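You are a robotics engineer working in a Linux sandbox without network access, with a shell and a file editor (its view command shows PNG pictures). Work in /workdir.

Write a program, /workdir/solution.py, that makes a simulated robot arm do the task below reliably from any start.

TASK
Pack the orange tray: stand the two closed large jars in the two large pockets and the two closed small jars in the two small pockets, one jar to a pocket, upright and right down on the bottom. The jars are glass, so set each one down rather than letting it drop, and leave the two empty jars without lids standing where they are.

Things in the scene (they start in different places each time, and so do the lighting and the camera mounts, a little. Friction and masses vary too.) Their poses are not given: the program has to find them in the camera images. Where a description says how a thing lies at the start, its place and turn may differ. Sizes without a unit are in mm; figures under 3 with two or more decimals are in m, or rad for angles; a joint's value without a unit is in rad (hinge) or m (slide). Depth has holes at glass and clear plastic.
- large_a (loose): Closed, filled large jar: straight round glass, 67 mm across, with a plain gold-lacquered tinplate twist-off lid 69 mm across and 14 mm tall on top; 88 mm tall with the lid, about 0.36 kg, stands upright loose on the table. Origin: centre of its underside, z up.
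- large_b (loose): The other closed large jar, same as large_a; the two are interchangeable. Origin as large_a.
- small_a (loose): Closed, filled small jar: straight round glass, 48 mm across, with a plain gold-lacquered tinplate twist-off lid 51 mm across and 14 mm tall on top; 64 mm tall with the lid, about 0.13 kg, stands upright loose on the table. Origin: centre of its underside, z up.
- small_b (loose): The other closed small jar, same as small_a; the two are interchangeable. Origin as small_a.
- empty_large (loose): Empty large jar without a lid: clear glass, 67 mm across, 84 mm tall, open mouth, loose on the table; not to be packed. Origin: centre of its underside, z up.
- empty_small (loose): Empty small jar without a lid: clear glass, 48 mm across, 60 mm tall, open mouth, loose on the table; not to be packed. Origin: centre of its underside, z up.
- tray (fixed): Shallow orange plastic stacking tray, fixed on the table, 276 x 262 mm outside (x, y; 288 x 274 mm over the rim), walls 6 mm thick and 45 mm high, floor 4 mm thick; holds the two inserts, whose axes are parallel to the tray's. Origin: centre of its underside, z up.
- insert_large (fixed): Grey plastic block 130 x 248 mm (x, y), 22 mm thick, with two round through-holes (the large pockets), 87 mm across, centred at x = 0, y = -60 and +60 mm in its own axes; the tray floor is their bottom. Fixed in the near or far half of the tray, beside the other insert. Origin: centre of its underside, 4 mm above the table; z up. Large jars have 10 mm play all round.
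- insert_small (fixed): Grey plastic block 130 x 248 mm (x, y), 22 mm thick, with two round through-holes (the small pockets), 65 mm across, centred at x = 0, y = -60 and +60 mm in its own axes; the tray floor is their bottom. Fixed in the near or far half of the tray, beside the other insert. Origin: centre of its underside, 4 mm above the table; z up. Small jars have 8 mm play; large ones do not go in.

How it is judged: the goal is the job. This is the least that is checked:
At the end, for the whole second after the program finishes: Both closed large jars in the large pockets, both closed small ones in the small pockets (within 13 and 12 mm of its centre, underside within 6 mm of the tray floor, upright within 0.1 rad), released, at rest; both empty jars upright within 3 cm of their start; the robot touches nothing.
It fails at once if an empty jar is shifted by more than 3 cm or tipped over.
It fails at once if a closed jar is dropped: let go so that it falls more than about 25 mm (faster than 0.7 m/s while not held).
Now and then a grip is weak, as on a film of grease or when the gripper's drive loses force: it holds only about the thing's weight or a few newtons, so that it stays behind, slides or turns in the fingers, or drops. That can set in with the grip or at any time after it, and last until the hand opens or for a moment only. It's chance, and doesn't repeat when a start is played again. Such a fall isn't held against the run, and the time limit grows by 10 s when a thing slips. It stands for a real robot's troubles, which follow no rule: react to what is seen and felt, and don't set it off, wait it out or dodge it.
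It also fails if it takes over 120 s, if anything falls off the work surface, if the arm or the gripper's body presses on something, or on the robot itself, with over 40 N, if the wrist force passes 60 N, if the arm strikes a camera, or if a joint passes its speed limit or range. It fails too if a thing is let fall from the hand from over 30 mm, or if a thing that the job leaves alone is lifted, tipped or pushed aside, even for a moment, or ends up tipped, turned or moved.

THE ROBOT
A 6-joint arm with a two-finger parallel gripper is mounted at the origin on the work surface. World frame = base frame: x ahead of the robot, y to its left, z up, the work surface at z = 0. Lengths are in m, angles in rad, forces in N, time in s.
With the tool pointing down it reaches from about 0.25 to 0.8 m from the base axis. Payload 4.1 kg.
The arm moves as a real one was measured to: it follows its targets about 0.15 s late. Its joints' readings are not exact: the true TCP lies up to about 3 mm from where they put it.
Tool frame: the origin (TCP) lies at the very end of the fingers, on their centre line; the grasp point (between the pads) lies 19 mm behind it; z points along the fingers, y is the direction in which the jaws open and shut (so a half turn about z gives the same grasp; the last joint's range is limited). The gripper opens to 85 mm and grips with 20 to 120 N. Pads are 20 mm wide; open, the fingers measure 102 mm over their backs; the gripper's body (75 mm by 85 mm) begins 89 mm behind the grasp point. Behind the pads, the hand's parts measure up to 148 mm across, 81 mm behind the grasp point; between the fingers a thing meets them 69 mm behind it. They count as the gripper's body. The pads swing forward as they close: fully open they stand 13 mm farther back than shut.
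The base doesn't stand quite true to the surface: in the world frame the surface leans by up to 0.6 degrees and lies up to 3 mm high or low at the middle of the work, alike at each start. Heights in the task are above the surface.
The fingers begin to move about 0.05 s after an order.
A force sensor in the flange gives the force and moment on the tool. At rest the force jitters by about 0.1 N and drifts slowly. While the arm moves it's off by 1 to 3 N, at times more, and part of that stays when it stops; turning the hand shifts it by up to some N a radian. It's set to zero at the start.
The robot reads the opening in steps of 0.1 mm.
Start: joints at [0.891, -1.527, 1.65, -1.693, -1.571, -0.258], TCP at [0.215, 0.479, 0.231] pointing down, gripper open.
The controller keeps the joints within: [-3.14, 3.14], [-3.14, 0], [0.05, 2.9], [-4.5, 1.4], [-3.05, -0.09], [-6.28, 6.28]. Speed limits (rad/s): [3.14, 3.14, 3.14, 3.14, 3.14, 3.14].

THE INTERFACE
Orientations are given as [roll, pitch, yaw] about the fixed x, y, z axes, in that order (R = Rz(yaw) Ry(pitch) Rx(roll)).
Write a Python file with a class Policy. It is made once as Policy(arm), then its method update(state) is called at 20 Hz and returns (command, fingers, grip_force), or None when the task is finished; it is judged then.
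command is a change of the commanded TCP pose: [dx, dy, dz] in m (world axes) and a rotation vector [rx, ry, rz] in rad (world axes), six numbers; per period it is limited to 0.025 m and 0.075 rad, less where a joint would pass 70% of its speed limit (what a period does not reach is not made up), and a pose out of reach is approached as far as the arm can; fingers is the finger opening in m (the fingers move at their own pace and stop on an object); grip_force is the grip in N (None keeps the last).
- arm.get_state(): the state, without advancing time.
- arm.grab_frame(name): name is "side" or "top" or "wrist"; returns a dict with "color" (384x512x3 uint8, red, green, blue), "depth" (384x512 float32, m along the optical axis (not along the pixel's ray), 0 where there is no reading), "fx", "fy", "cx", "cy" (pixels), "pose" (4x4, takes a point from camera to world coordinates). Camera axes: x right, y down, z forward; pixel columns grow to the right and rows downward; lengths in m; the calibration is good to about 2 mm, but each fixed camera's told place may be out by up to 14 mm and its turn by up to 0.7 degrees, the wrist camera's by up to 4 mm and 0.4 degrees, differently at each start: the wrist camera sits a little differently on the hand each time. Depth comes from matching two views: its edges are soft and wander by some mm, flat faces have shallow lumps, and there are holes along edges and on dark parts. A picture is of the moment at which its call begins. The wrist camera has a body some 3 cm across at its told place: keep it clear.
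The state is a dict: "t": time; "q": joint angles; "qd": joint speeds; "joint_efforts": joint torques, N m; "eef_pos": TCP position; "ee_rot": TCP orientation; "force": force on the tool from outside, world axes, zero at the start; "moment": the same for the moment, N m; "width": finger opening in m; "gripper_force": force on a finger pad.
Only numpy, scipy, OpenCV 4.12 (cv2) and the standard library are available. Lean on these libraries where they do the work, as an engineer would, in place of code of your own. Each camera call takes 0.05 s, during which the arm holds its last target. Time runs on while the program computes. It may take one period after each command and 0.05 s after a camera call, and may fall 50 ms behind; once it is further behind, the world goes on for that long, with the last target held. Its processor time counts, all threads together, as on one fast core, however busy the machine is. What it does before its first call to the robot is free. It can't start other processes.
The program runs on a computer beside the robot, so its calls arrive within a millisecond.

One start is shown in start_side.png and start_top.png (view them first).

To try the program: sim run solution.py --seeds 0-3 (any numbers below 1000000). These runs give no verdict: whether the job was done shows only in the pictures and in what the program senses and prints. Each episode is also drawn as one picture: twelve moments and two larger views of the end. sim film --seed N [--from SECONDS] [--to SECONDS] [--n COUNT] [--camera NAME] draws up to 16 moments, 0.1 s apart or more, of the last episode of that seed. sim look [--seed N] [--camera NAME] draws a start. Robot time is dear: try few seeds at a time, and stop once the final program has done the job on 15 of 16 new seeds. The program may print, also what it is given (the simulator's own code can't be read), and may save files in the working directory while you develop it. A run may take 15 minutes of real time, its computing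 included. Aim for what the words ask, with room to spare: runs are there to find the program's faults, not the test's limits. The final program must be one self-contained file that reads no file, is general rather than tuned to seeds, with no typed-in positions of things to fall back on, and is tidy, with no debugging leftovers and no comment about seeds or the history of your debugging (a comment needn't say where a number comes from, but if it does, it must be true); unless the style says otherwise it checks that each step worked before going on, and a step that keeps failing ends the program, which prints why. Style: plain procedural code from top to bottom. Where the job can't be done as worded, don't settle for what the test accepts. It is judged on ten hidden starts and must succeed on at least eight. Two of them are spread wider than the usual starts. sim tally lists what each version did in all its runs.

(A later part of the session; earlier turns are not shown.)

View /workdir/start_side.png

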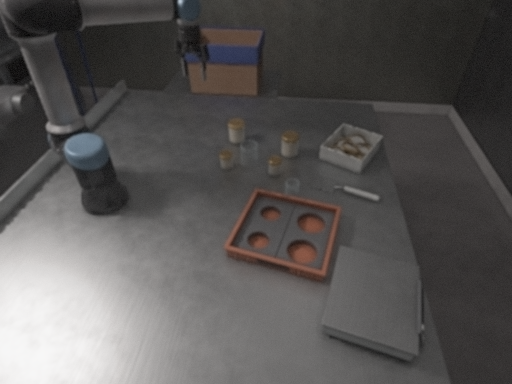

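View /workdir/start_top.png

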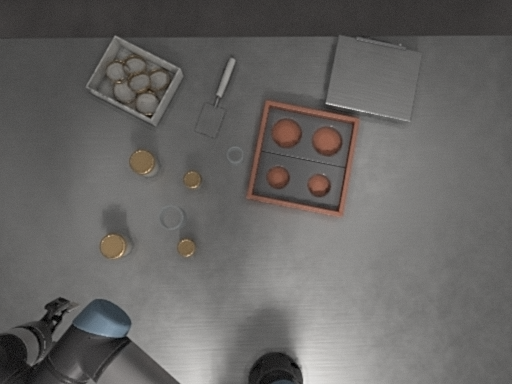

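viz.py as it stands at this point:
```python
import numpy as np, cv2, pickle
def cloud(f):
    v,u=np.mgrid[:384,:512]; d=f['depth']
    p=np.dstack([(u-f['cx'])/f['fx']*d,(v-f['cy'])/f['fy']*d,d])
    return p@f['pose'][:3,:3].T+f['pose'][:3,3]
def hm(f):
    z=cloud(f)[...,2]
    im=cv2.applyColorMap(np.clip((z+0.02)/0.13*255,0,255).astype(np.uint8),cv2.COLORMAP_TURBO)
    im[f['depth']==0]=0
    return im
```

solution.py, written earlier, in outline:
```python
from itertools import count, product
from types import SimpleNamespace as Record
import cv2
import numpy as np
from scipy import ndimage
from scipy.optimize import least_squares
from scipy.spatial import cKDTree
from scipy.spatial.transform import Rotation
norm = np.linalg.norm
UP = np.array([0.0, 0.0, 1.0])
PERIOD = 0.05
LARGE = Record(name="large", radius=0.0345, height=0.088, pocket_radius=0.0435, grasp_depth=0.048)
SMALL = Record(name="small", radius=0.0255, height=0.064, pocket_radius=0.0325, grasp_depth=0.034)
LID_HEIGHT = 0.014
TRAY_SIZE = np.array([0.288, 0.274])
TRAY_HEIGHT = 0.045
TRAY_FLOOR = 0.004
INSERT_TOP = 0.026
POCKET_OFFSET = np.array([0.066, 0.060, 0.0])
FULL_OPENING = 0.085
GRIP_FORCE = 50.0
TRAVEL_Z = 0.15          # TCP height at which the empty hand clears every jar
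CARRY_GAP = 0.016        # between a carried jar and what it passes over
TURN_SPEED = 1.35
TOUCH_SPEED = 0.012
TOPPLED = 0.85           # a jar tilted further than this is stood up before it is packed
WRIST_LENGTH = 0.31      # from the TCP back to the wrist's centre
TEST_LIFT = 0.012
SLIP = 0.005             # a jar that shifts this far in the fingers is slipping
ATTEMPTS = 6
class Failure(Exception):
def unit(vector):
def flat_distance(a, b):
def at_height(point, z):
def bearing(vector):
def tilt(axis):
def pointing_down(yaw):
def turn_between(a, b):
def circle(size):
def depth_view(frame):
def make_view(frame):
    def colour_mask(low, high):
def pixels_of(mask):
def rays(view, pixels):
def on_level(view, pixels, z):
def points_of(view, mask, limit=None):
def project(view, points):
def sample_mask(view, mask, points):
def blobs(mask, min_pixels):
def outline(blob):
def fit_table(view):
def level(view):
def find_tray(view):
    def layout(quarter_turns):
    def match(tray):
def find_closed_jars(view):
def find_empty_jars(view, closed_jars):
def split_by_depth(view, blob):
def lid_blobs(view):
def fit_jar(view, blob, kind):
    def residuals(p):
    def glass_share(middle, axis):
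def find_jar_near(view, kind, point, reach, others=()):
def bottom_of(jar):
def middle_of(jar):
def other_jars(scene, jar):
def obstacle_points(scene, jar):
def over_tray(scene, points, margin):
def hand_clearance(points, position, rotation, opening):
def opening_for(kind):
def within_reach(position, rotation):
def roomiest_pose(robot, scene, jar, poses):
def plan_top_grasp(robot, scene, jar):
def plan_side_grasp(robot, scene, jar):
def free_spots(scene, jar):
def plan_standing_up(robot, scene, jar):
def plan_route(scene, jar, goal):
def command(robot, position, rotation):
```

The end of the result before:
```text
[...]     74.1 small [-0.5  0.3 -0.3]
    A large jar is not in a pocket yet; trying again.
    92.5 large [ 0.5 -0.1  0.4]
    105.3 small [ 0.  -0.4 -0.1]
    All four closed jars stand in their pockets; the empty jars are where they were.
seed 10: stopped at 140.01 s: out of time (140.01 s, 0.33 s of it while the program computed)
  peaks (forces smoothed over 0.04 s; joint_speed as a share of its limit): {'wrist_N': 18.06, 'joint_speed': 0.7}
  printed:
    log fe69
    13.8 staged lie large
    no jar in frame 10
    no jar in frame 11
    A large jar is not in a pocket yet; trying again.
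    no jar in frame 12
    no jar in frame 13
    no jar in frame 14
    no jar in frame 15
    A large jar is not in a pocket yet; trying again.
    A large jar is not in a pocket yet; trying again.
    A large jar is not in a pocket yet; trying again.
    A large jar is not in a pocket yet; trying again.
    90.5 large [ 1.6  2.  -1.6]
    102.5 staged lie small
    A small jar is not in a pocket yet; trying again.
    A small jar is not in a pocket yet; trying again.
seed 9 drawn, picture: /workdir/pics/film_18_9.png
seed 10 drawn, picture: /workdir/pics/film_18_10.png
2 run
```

```bash
cd /workdir; cat > lg <<'E'
#!/bin/bash
echo "== $1"; awk -v a=$2 -v b=$3 '$1>a && $1<b' data/run_$1.txt | grep -v -e plan_route -e "move_jar True" | sed 's/  */ /g;s/sight_jar //'
E
chmod +x lg; ./lg 552e 14 66; ./lg 552e 85 99; ./lg 28f1 14 40; ./lg fe69 13 80
```

View /workdir/pics/film_18_10.png

View /workdir/pics/film_16_7.png

```text
== 552e
14.32 True large fr 15 bot [ 0.5156 -0.2581 0.0332] tilt 0.0 inhand [ 0.1 -0.3 -47. ] w 0.0667
15.52 release None [ 0.5153 -0.2583 0.1742]
15.52 True large fr 16 bot [ 0.5051 -0.2548 0.0621] tilt 1.51 inhand [ 76.8 16. 106.6] w 0.085
16.47 True large fr 17 bot [ 0.5134 -0.2578 0.0472] tilt 1.33 inhand [ 5.4 0.3 81.8] w 0.085
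19.82 True large fr 18 bot [ 0.5147 -0.26 0.0511] tilt 1.27 inhand [ 39.5 -0.7 -38.5] w 0.0629
19.82 move_jar False [ 0.5379 -0.2858 0.0525]
19.82 pick_up True [ 0.5379 -0.2858 0.0525]
20.97 True large fr 19 bot [ 0.5154 -0.2605 0.1469] tilt 1.25 inhand [ 39.9 -0.9 -38.5] w 0.0629
23.37 True large fr 20 bot [ 0.4341 -0.4398 0.1164] tilt 0.0 inhand [ 39.3 -1.2 -38.8] w 0.0629
24.42 True large fr 21 bot [ 0.4341 -0.4399 0.0162] tilt 0.0 inhand [ 39.8 -1.2 -39.2] w 0.0629
25.87 lower_until_supported True [ 0.4423 -0.4353 0.0341]
25.87 stand_up None [ 0.4423 -0.4353 0.0341]
27.07 release None [ 0.373 -0.4791 0.0913]
27.07 True large fr 22 bot [ 0.4328 -0.4402 0.0003] tilt 0.0 inhand [38.3 -1.6 60.2] w 0.085
29.02 True large fr 23 bot [ 0.4352 -0.4405 0.002 ] tilt 0.0 inhand [ 1.8 1.6 60. ] w 0.085
31.52 True large fr 24 bot [ 0.4357 -0.4391 0.0123] tilt 0.0 inhand [ 1.2 -0.8 -46.3] w 0.0667
31.52 pick_up True [ 0.4352 -0.4405 0.054 ]
32.52 True large fr 26 bot [ 0.4359 -0.4392 0.0647] tilt 0.0 inhand [ 1.3 -0.6 -46.4] w 0.0667
34.12 True large fr 30 bot [ 0.5355 -0.2845 0.0648] tilt 0.0 inhand [ 1.1 -0.4 -46.7] w 0.0667
34.82 True large fr 32 bot [ 0.5353 -0.2841 0.0384] tilt 0.0 inhand [ 1.1 -0.6 -47.5] w 0.0667
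35.47 True large fr 34 bot [ 0.5355 -0.2843 0.0144] tilt 0.0 inhand [ 1. -0.6 -47.3] w 0.0667
36.42 lower_until_supported True [ 0.535 -0.2854 0.0461]
37.57 release None [ 0.535 -0.2854 0.1461]
37.57 True large fr 35 bot [ 0.5352 -0.2847 0.0056] tilt 0.0 inhand [ 0.5 -0.4 52.5] w 0.085
39.57 True large fr 36 bot [0.4237 0.1696 0.0169] tilt 0.0 inhand [ 9.2 -0.7 46.7] w 0.085
41.97 True large fr 37 bot [0.4209 0.168 0.0132] tilt 0.0 inhand [ -3.2 -0.4 -32.3] w 0.0659
41.97 move_jar False [0.4237 0.1696 0.0689]
43.02 lower_until_supported False [0.4237 0.1696 0.0569]
43.02 pick_up False [0.4237 0.1696 0.0569]
44.22 release None [0.4237 0.1696 0.1569]
44.22 True large fr 38 bot [0.4207 0.1671 0.003 ] tilt 0.0 inhand [-3.8 0.1 65.8] w 0.085
44.67 True large fr 39 bot [0.4235 0.1704 0.0169] tilt 0.0 inhand [ 4.2 -0.8 46.1] w 0.085
47.07 True large fr 40 bot [0.4204 0.1684 0.0131] tilt 0.0 inhand [ -3.7 -0.4 -32.2] w 0.0658
47.07 move_jar False [0.4235 0.1704 0.0689]
48.12 lower_until_supported False [0.4235 0.1704 0.0569]
48.12 pick_up False [0.4235 0.1704 0.0569]
49.32 release None [0.4235 0.1704 0.1569]
49.32 True large fr 41 bot [0.4202 0.1676 0.003 ] tilt 0.0 inhand [-4.4 0.1 65.9] w 0.085
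49.77 True large fr 42 bot [0.4204 0.1677 0.003 ] tilt 0.0 inhand [ 0.2 0.1 59.9] w 0.085
52.22 True large fr 43 bot [0.4205 0.1683 0.0026] tilt 0.0 inhand [ 0.5 -0.4 -35.6] w 0.0683
52.22 move_jar False [0.4204 0.1677 0.055 ]
53.27 lower_until_supported False [0.4204 0.1677 0.043 ]
53.27 pick_up False [0.4204 0.1677 0.043 ]
54.42 release None [0.4204 0.1677 0.143 ]
54.42 True large fr 44 bot [0.4201 0.1672 0.0029] tilt 0.0 inhand [-0.5 0.2 52.1] w 0.085
54.87 True large fr 45 bot [0.4229 0.1708 0.0167] tilt 0.0 inhand [ 4.4 -1. 46.2] w 0.085
57.27 True large fr 46 bot [0.4199 0.169 0.0131] tilt 0.0 inhand [ -3.4 -0.5 -32.4] w 0.0659
57.27 move_jar False [0.4229 0.1708 0.0687]
58.32 lower_until_supported False [0.4229 0.1708 0.0567]
58.32 pick_up False [0.4229 0.1708 0.0567]
59.52 release None [0.4229 0.1708 0.1567]
59.52 True large fr 47 bot [0.4224 0.1714 0.0168] tilt 0.0 inhand [ 0. -0.8 51.9] w 0.085
59.97 True large fr 48 bot [0.4223 0.1713 0.0169] tilt 0.0 inhand [-0.2 -0. 60. ] w 0.085
62.47 True large fr 49 bot [0.4194 0.1695 0.0132] tilt 0.0 inhand [ -3.4 -0.4 -32.3] w 0.0659
62.47 move_jar False [0.4223 0.1713 0.0689]
63.52 lower_until_supported False [0.4223 0.1713 0.0569]
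63.52 pick_up False [0.4223 0.1713 0.0569]
64.72 release None [0.4223 0.1713 0.1569]
64.72 True large fr 50 bot [0.4193 0.1685 0.003 ] tilt 0.0 inhand [-4.1 0.3 65.9] w 0.085
65.17 True large fr 51 bot [0.4191 0.1686 0.0028] tilt 0.0 inhand [-0.2 -0.2 60.2] w 0.085
== 552e
85.22 True small fr 82 bot [ 0.412 -0.255 0.0332] tilt 0.0 inhand [ 1.2 -0.2 -27.9] w 0.0474
86.47 release None [ 0.4111 -0.2558 0.1693]
86.47 True small fr 83 bot [ 0.4173 -0.2441 0.0355] tilt 1.13 inhand [-38.5 22.6 106.6] w 0.085
87.22 True small fr 84 bot [ 0.4171 -0.2426 0.035 ] tilt 1.14 inhand [ 0.9 -0.4 88.4] w 0.085
== 28f1
14.18 True large fr 15 bot [ 0.473 -0.2709 0.03 ] tilt 0.0 inhand [ 0.4 -0.9 -48. ] w 0.0668
15.38 release None [ 0.4727 -0.2718 0.1701]
15.38 True large fr 16 bot [ 0.473 -0.2801 0.0379] tilt 1.06 inhand [-72.5 36.9 89.3] w 0.085
16.28 True large fr 17 bot [ 0.476 -0.2788 0.0396] tilt 1.11 inhand [ 1.1 -0.8 70.9] w 0.085
22.13 True large fr 18 bot [ 0.4734 -0.2808 0.0451] tilt 1.04 inhand [ 38.5 -1.6 -39. ] w 0.0634
22.13 move_jar False [ 0.4458 -0.3015 0.0537]
22.13 pick_up True [ 0.4458 -0.3015 0.0537]
23.28 True large fr 19 bot [ 0.4741 -0.281 0.1418] tilt 1.05 inhand [ 38.3 -1.6 -39. ] w 0.0634
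25.08 True large fr 20 bot [ 0.4341 -0.4608 0.1155] tilt 0.0 inhand [ 37.8 -1.6 -39.3] w 0.0634
26.13 True large fr 21 bot [ 0.434 -0.4609 0.0129] tilt 0.0 inhand [ 38.6 -1.7 -39.8] w 0.0634
27.28 lower_until_supported True [ 0.4233 -0.4617 0.0351]
27.28 stand_up None [ 0.4233 -0.4617 0.0351]
28.53 release None [ 0.5051 -0.4538 0.0921]
28.53 True large fr 22 bot [ 0.4358 -0.4608 0.0016] tilt 0.0 inhand [37.6 -1.7 58.7] w 0.085
31.63 True large fr 23 bot [ 0.4321 -0.4648 0.0143] tilt 0.0 inhand [ 4.7 -5.6 45.8] w 0.085
34.03 True large fr 24 bot [ 0.4343 -0.4619 0.0007] tilt 0.0 inhand [ -3.7 -0.2 -22.4] w 0.0667
34.03 move_jar False [ 0.4321 -0.4648 0.0663]
34.23 lower_until_supported True [ 0.4321 -0.4648 0.0663]
34.23 pick_up False [ 0.4321 -0.4648 0.0663]
35.38 release None [ 0.4321 -0.4648 0.1663]
35.38 True large fr 25 bot [ 0.4321 -0.4657 0.014 ] tilt 0.0 inhand [ 0.7 -0.6 64.3] w 0.085
35.78 True large fr 26 bot [ 0.4338 -0.4618 0.0002] tilt 0.0 inhand [-4.2 0.9 73.7] w 0.085
38.38 True large fr 27 bot [ 0.4344 -0.4621 0.0113] tilt 0.0 inhand [ -0.1 -0.7 -47.1] w 0.0668
38.38 pick_up True [ 0.4338 -0.4618 0.0522]
39.38 True large fr 29 bot [ 0.4342 -0.4619 0.0616] tilt 0.0 inhand [ -0.2 -0.4 -47.3] w 0.0668
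== fe69
15.70 release None [0.3523 0.0878 0.1268]
15.70 False large fr 11 bot [ 0.453 0.0746 -0.0003] tilt 0.0 inhand [ 42.7 0.3 100.1] w 0.085
17.75 False large fr 13 bot [ 0.453 0.0746 -0.0003] tilt 0.0 inhand [-0. 0. 62.3] w 0.085
19.60 False large fr 15 bot [ 0.453 0.0746 -0.0003] tilt 0.0 inhand [ -0. -0. 192.3] w 0.085
25.23 True large fr 17 bot [0.4173 0.0808 0.0343] tilt 1.52 inhand [ -3.7 -5.5 111.4] w 0.085
32.78 True large fr 18 bot [0.4205 0.0806 0.0456] tilt 1.56 inhand [ 36.6 -0.2 -36.2] w 0.0634
32.78 pick_up True [0.3821 0.0834 0.0327]
34.73 True large fr 19 bot [0.4206 0.0812 0.1635] tilt 1.56 inhand [ 36.4 -0.2 -36.5] w 0.0634
37.63 True large fr 20 bot [0.3817 0.0803 0.1162] tilt 0.0 inhand [ 39.9 -0.4 -39.5] w 0.0634
39.48 True large fr 21 bot [0.3817 0.0803 0.0161] tilt 0.0 inhand [ 39.8 -0.4 -39.5] w 0.0634
41.08 lower_until_supported True [0.3671 0.0816 0.0332]
41.08 stand_up None [0.3671 0.0816 0.0332]
43.03 release None [0.4538 0.0755 0.0825]
43.03 True large fr 22 bot [0.3837 0.0795 0.0006] tilt 0.0 inhand [39.9 -1. 58.1] w 0.085
50.33 True large fr 23 bot [ 0.3839 0.0793 -0.0005] tilt 0.0 inhand [ 0.2 -0.1 62.5] w 0.085
54.38 True large fr 24 bot [0.3864 0.0796 0.0067] tilt 0.0 inhand [ -0.6 -2.5 -43.2] w 0.0662
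54.38 move_jar False [0.3839 0.0793 0.0515]
55.23 lower_until_supported True [0.3839 0.0793 0.0437]
55.23 pick_up False [0.3839 0.0793 0.0437]
57.13 release None [0.3839 0.0793 0.1437]
57.13 True large fr 25 bot [ 0.3869 0.0788 -0.0006] tilt 0.0 inhand [ 0.2 -3.1 56.3] w 0.085
58.38 True large fr 26 bot [ 0.3869 0.0789 -0.0004] tilt 0.0 inhand [-0.1 0. 62.4] w 0.085
62.43 True large fr 27 bot [ 0.3893 0.079 -0.0007] tilt 0.0 inhand [ -0.4 -2.4 -35.8] w 0.0672
62.43 move_jar False [0.3869 0.0789 0.0516]
62.63 lower_until_supported True [0.3869 0.0789 0.0516]
62.63 pick_up False [0.3869 0.0789 0.0516]
64.53 release None [0.3869 0.0789 0.1516]
64.53 True large fr 28 bot [ 0.3894 0.0786 -0.0004] tilt 0.0 inhand [ 0. -2.6 63.9] w 0.085
65.73 True large fr 29 bot [ 0.3893 0.0786 -0.0006] tilt 0.0 inhand [ 0. 0.1 62.6] w 0.085
69.78 True large fr 30 bot [0.392 0.0789 0.0102] tilt 0.0 inhand [ -0.6 -2.7 -46.8] w 0.0667
69.78 pick_up True [0.3893 0.0786 0.0514]
71.48 True large fr 32 bot [0.3919 0.0789 0.0608] tilt 0.0 inhand [ -0.6 -2.6 -46.9] w 0.0667
75.58 True large fr 39 bot [ 0.5846 -0.2974 0.0604] tilt 0.0 inhand [ -0.6 -2.5 -46.5] w 0.0667
77.13 True large fr 41 bot [ 0.5848 -0.2974 0.0338] tilt 0.0 inhand [ -0.5 -2.6 -46.6] w 0.0667
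78.63 True large fr 43 bot [ 0.5845 -0.2968 0.0106] tilt 0.0 inhand [ -1.1 -2.4 -46.4] w 0.0667
79.63 lower_until_supported True [ 0.582 -0.2977 0.0426]
```

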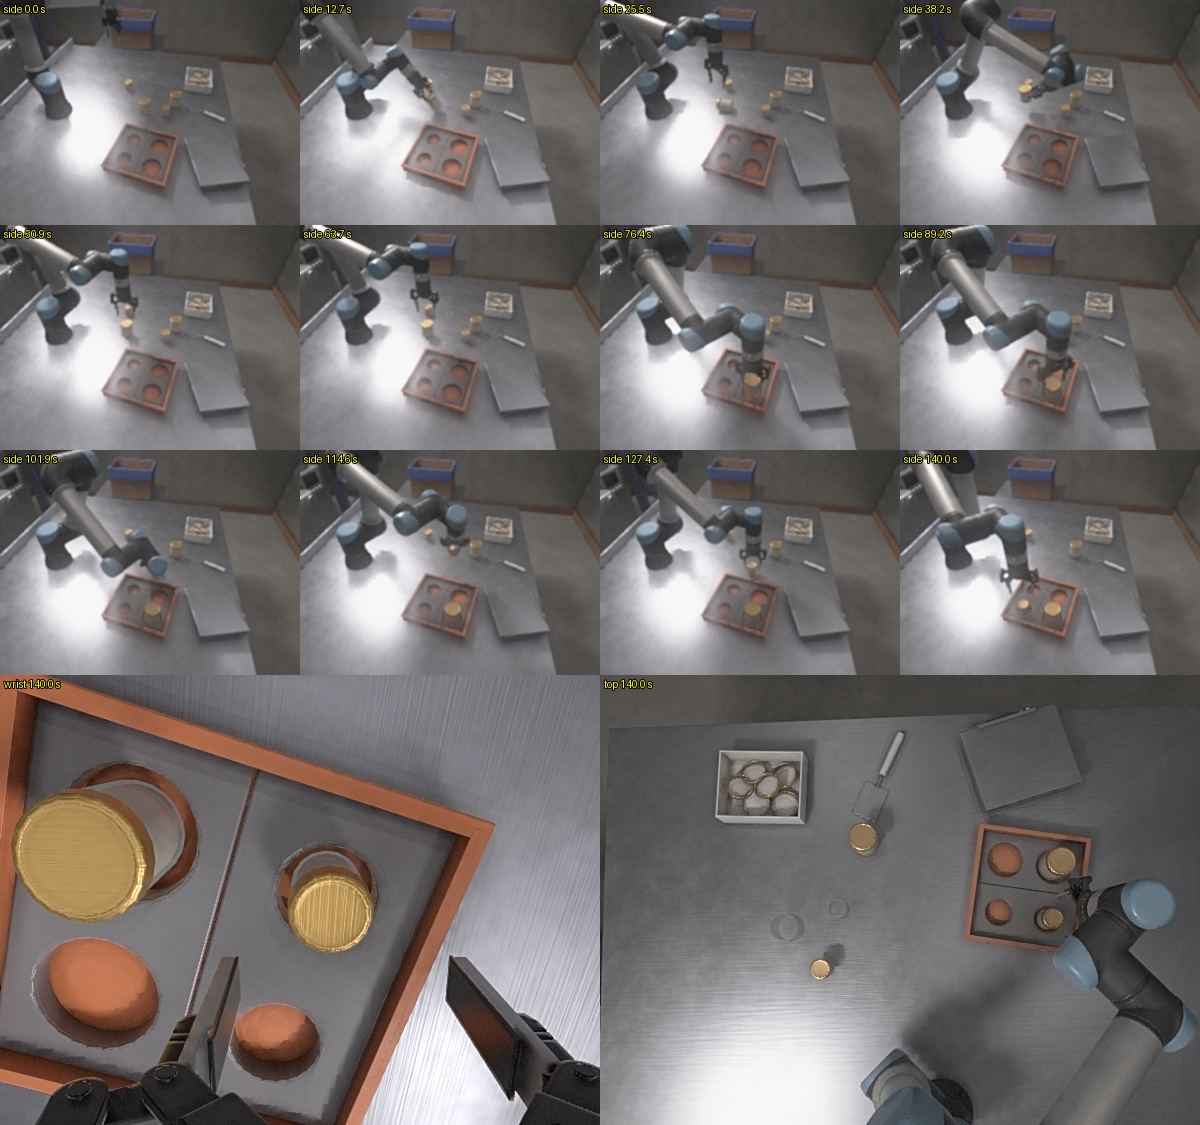

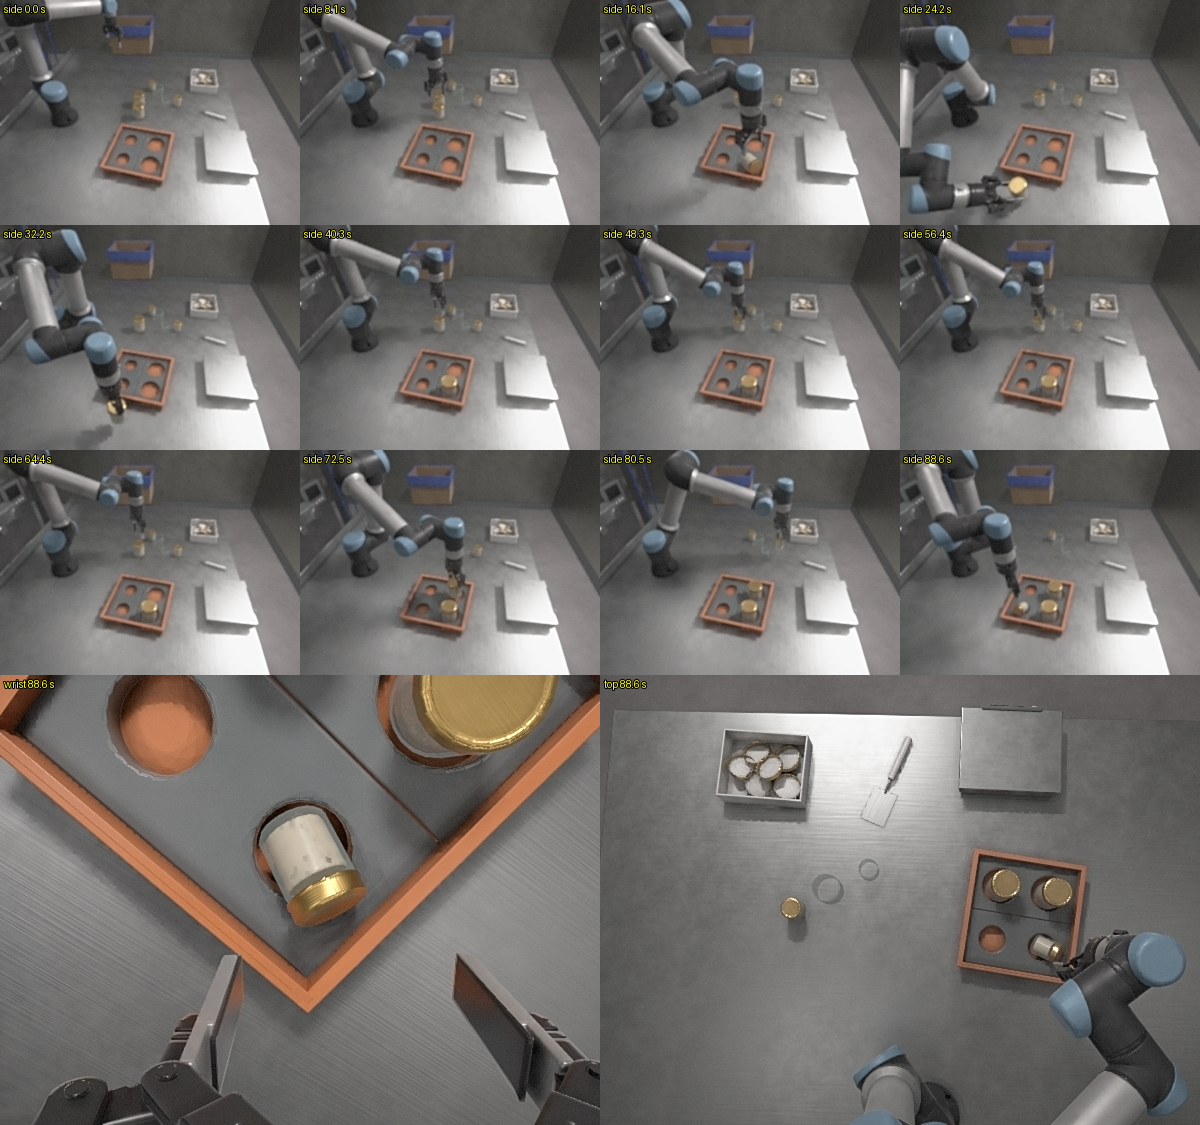

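```bash
cd /workdir; cat > t5.py <<'E'
from solution import *
from viz import hm
import pickle,sys
bad=[]
for a in sys.argv[1:]:
    nm,s,f=pickle.load(open(f'data/f_{a}.pkl','rb')); v=make_view(f)
    r=[find_jar_near(v,k,at_height(s['eef_pos'],.05),.13) for k in (LARGE,SMALL)]
    print(a,[x and (x.top.round(3),x.axis.round(2)) for x in r]); c=f['color'][...,::-1]; g=c*v.gold[...,None]
    for b in lid_blobs(v): cv2.polylines(g,[outline(b).astype(np.int32)],True,(0,255,0))
    bad.append(np.vstack([c,g,hm(f)]))
cv2.imwrite('m.png',np.hstack(bad))
E
python3 t5.py fe69_12 fe69_14 088b_13 088b_18
```

View /workdir/m.png

```text
fe69_12 [(array([0.33 , 0.09 , 0.041]), array([-0.99,  0.05,  0.11])), None]
fe69_14 [None, (array([0.327, 0.089, 0.044]), array([-0.97,  0.03,  0.22]))]
088b_13 [(array([0.45 , 0.016, 0.04 ]), array([ 0.83, -0.56,  0.08])), None]
088b_18 [None, None]
```

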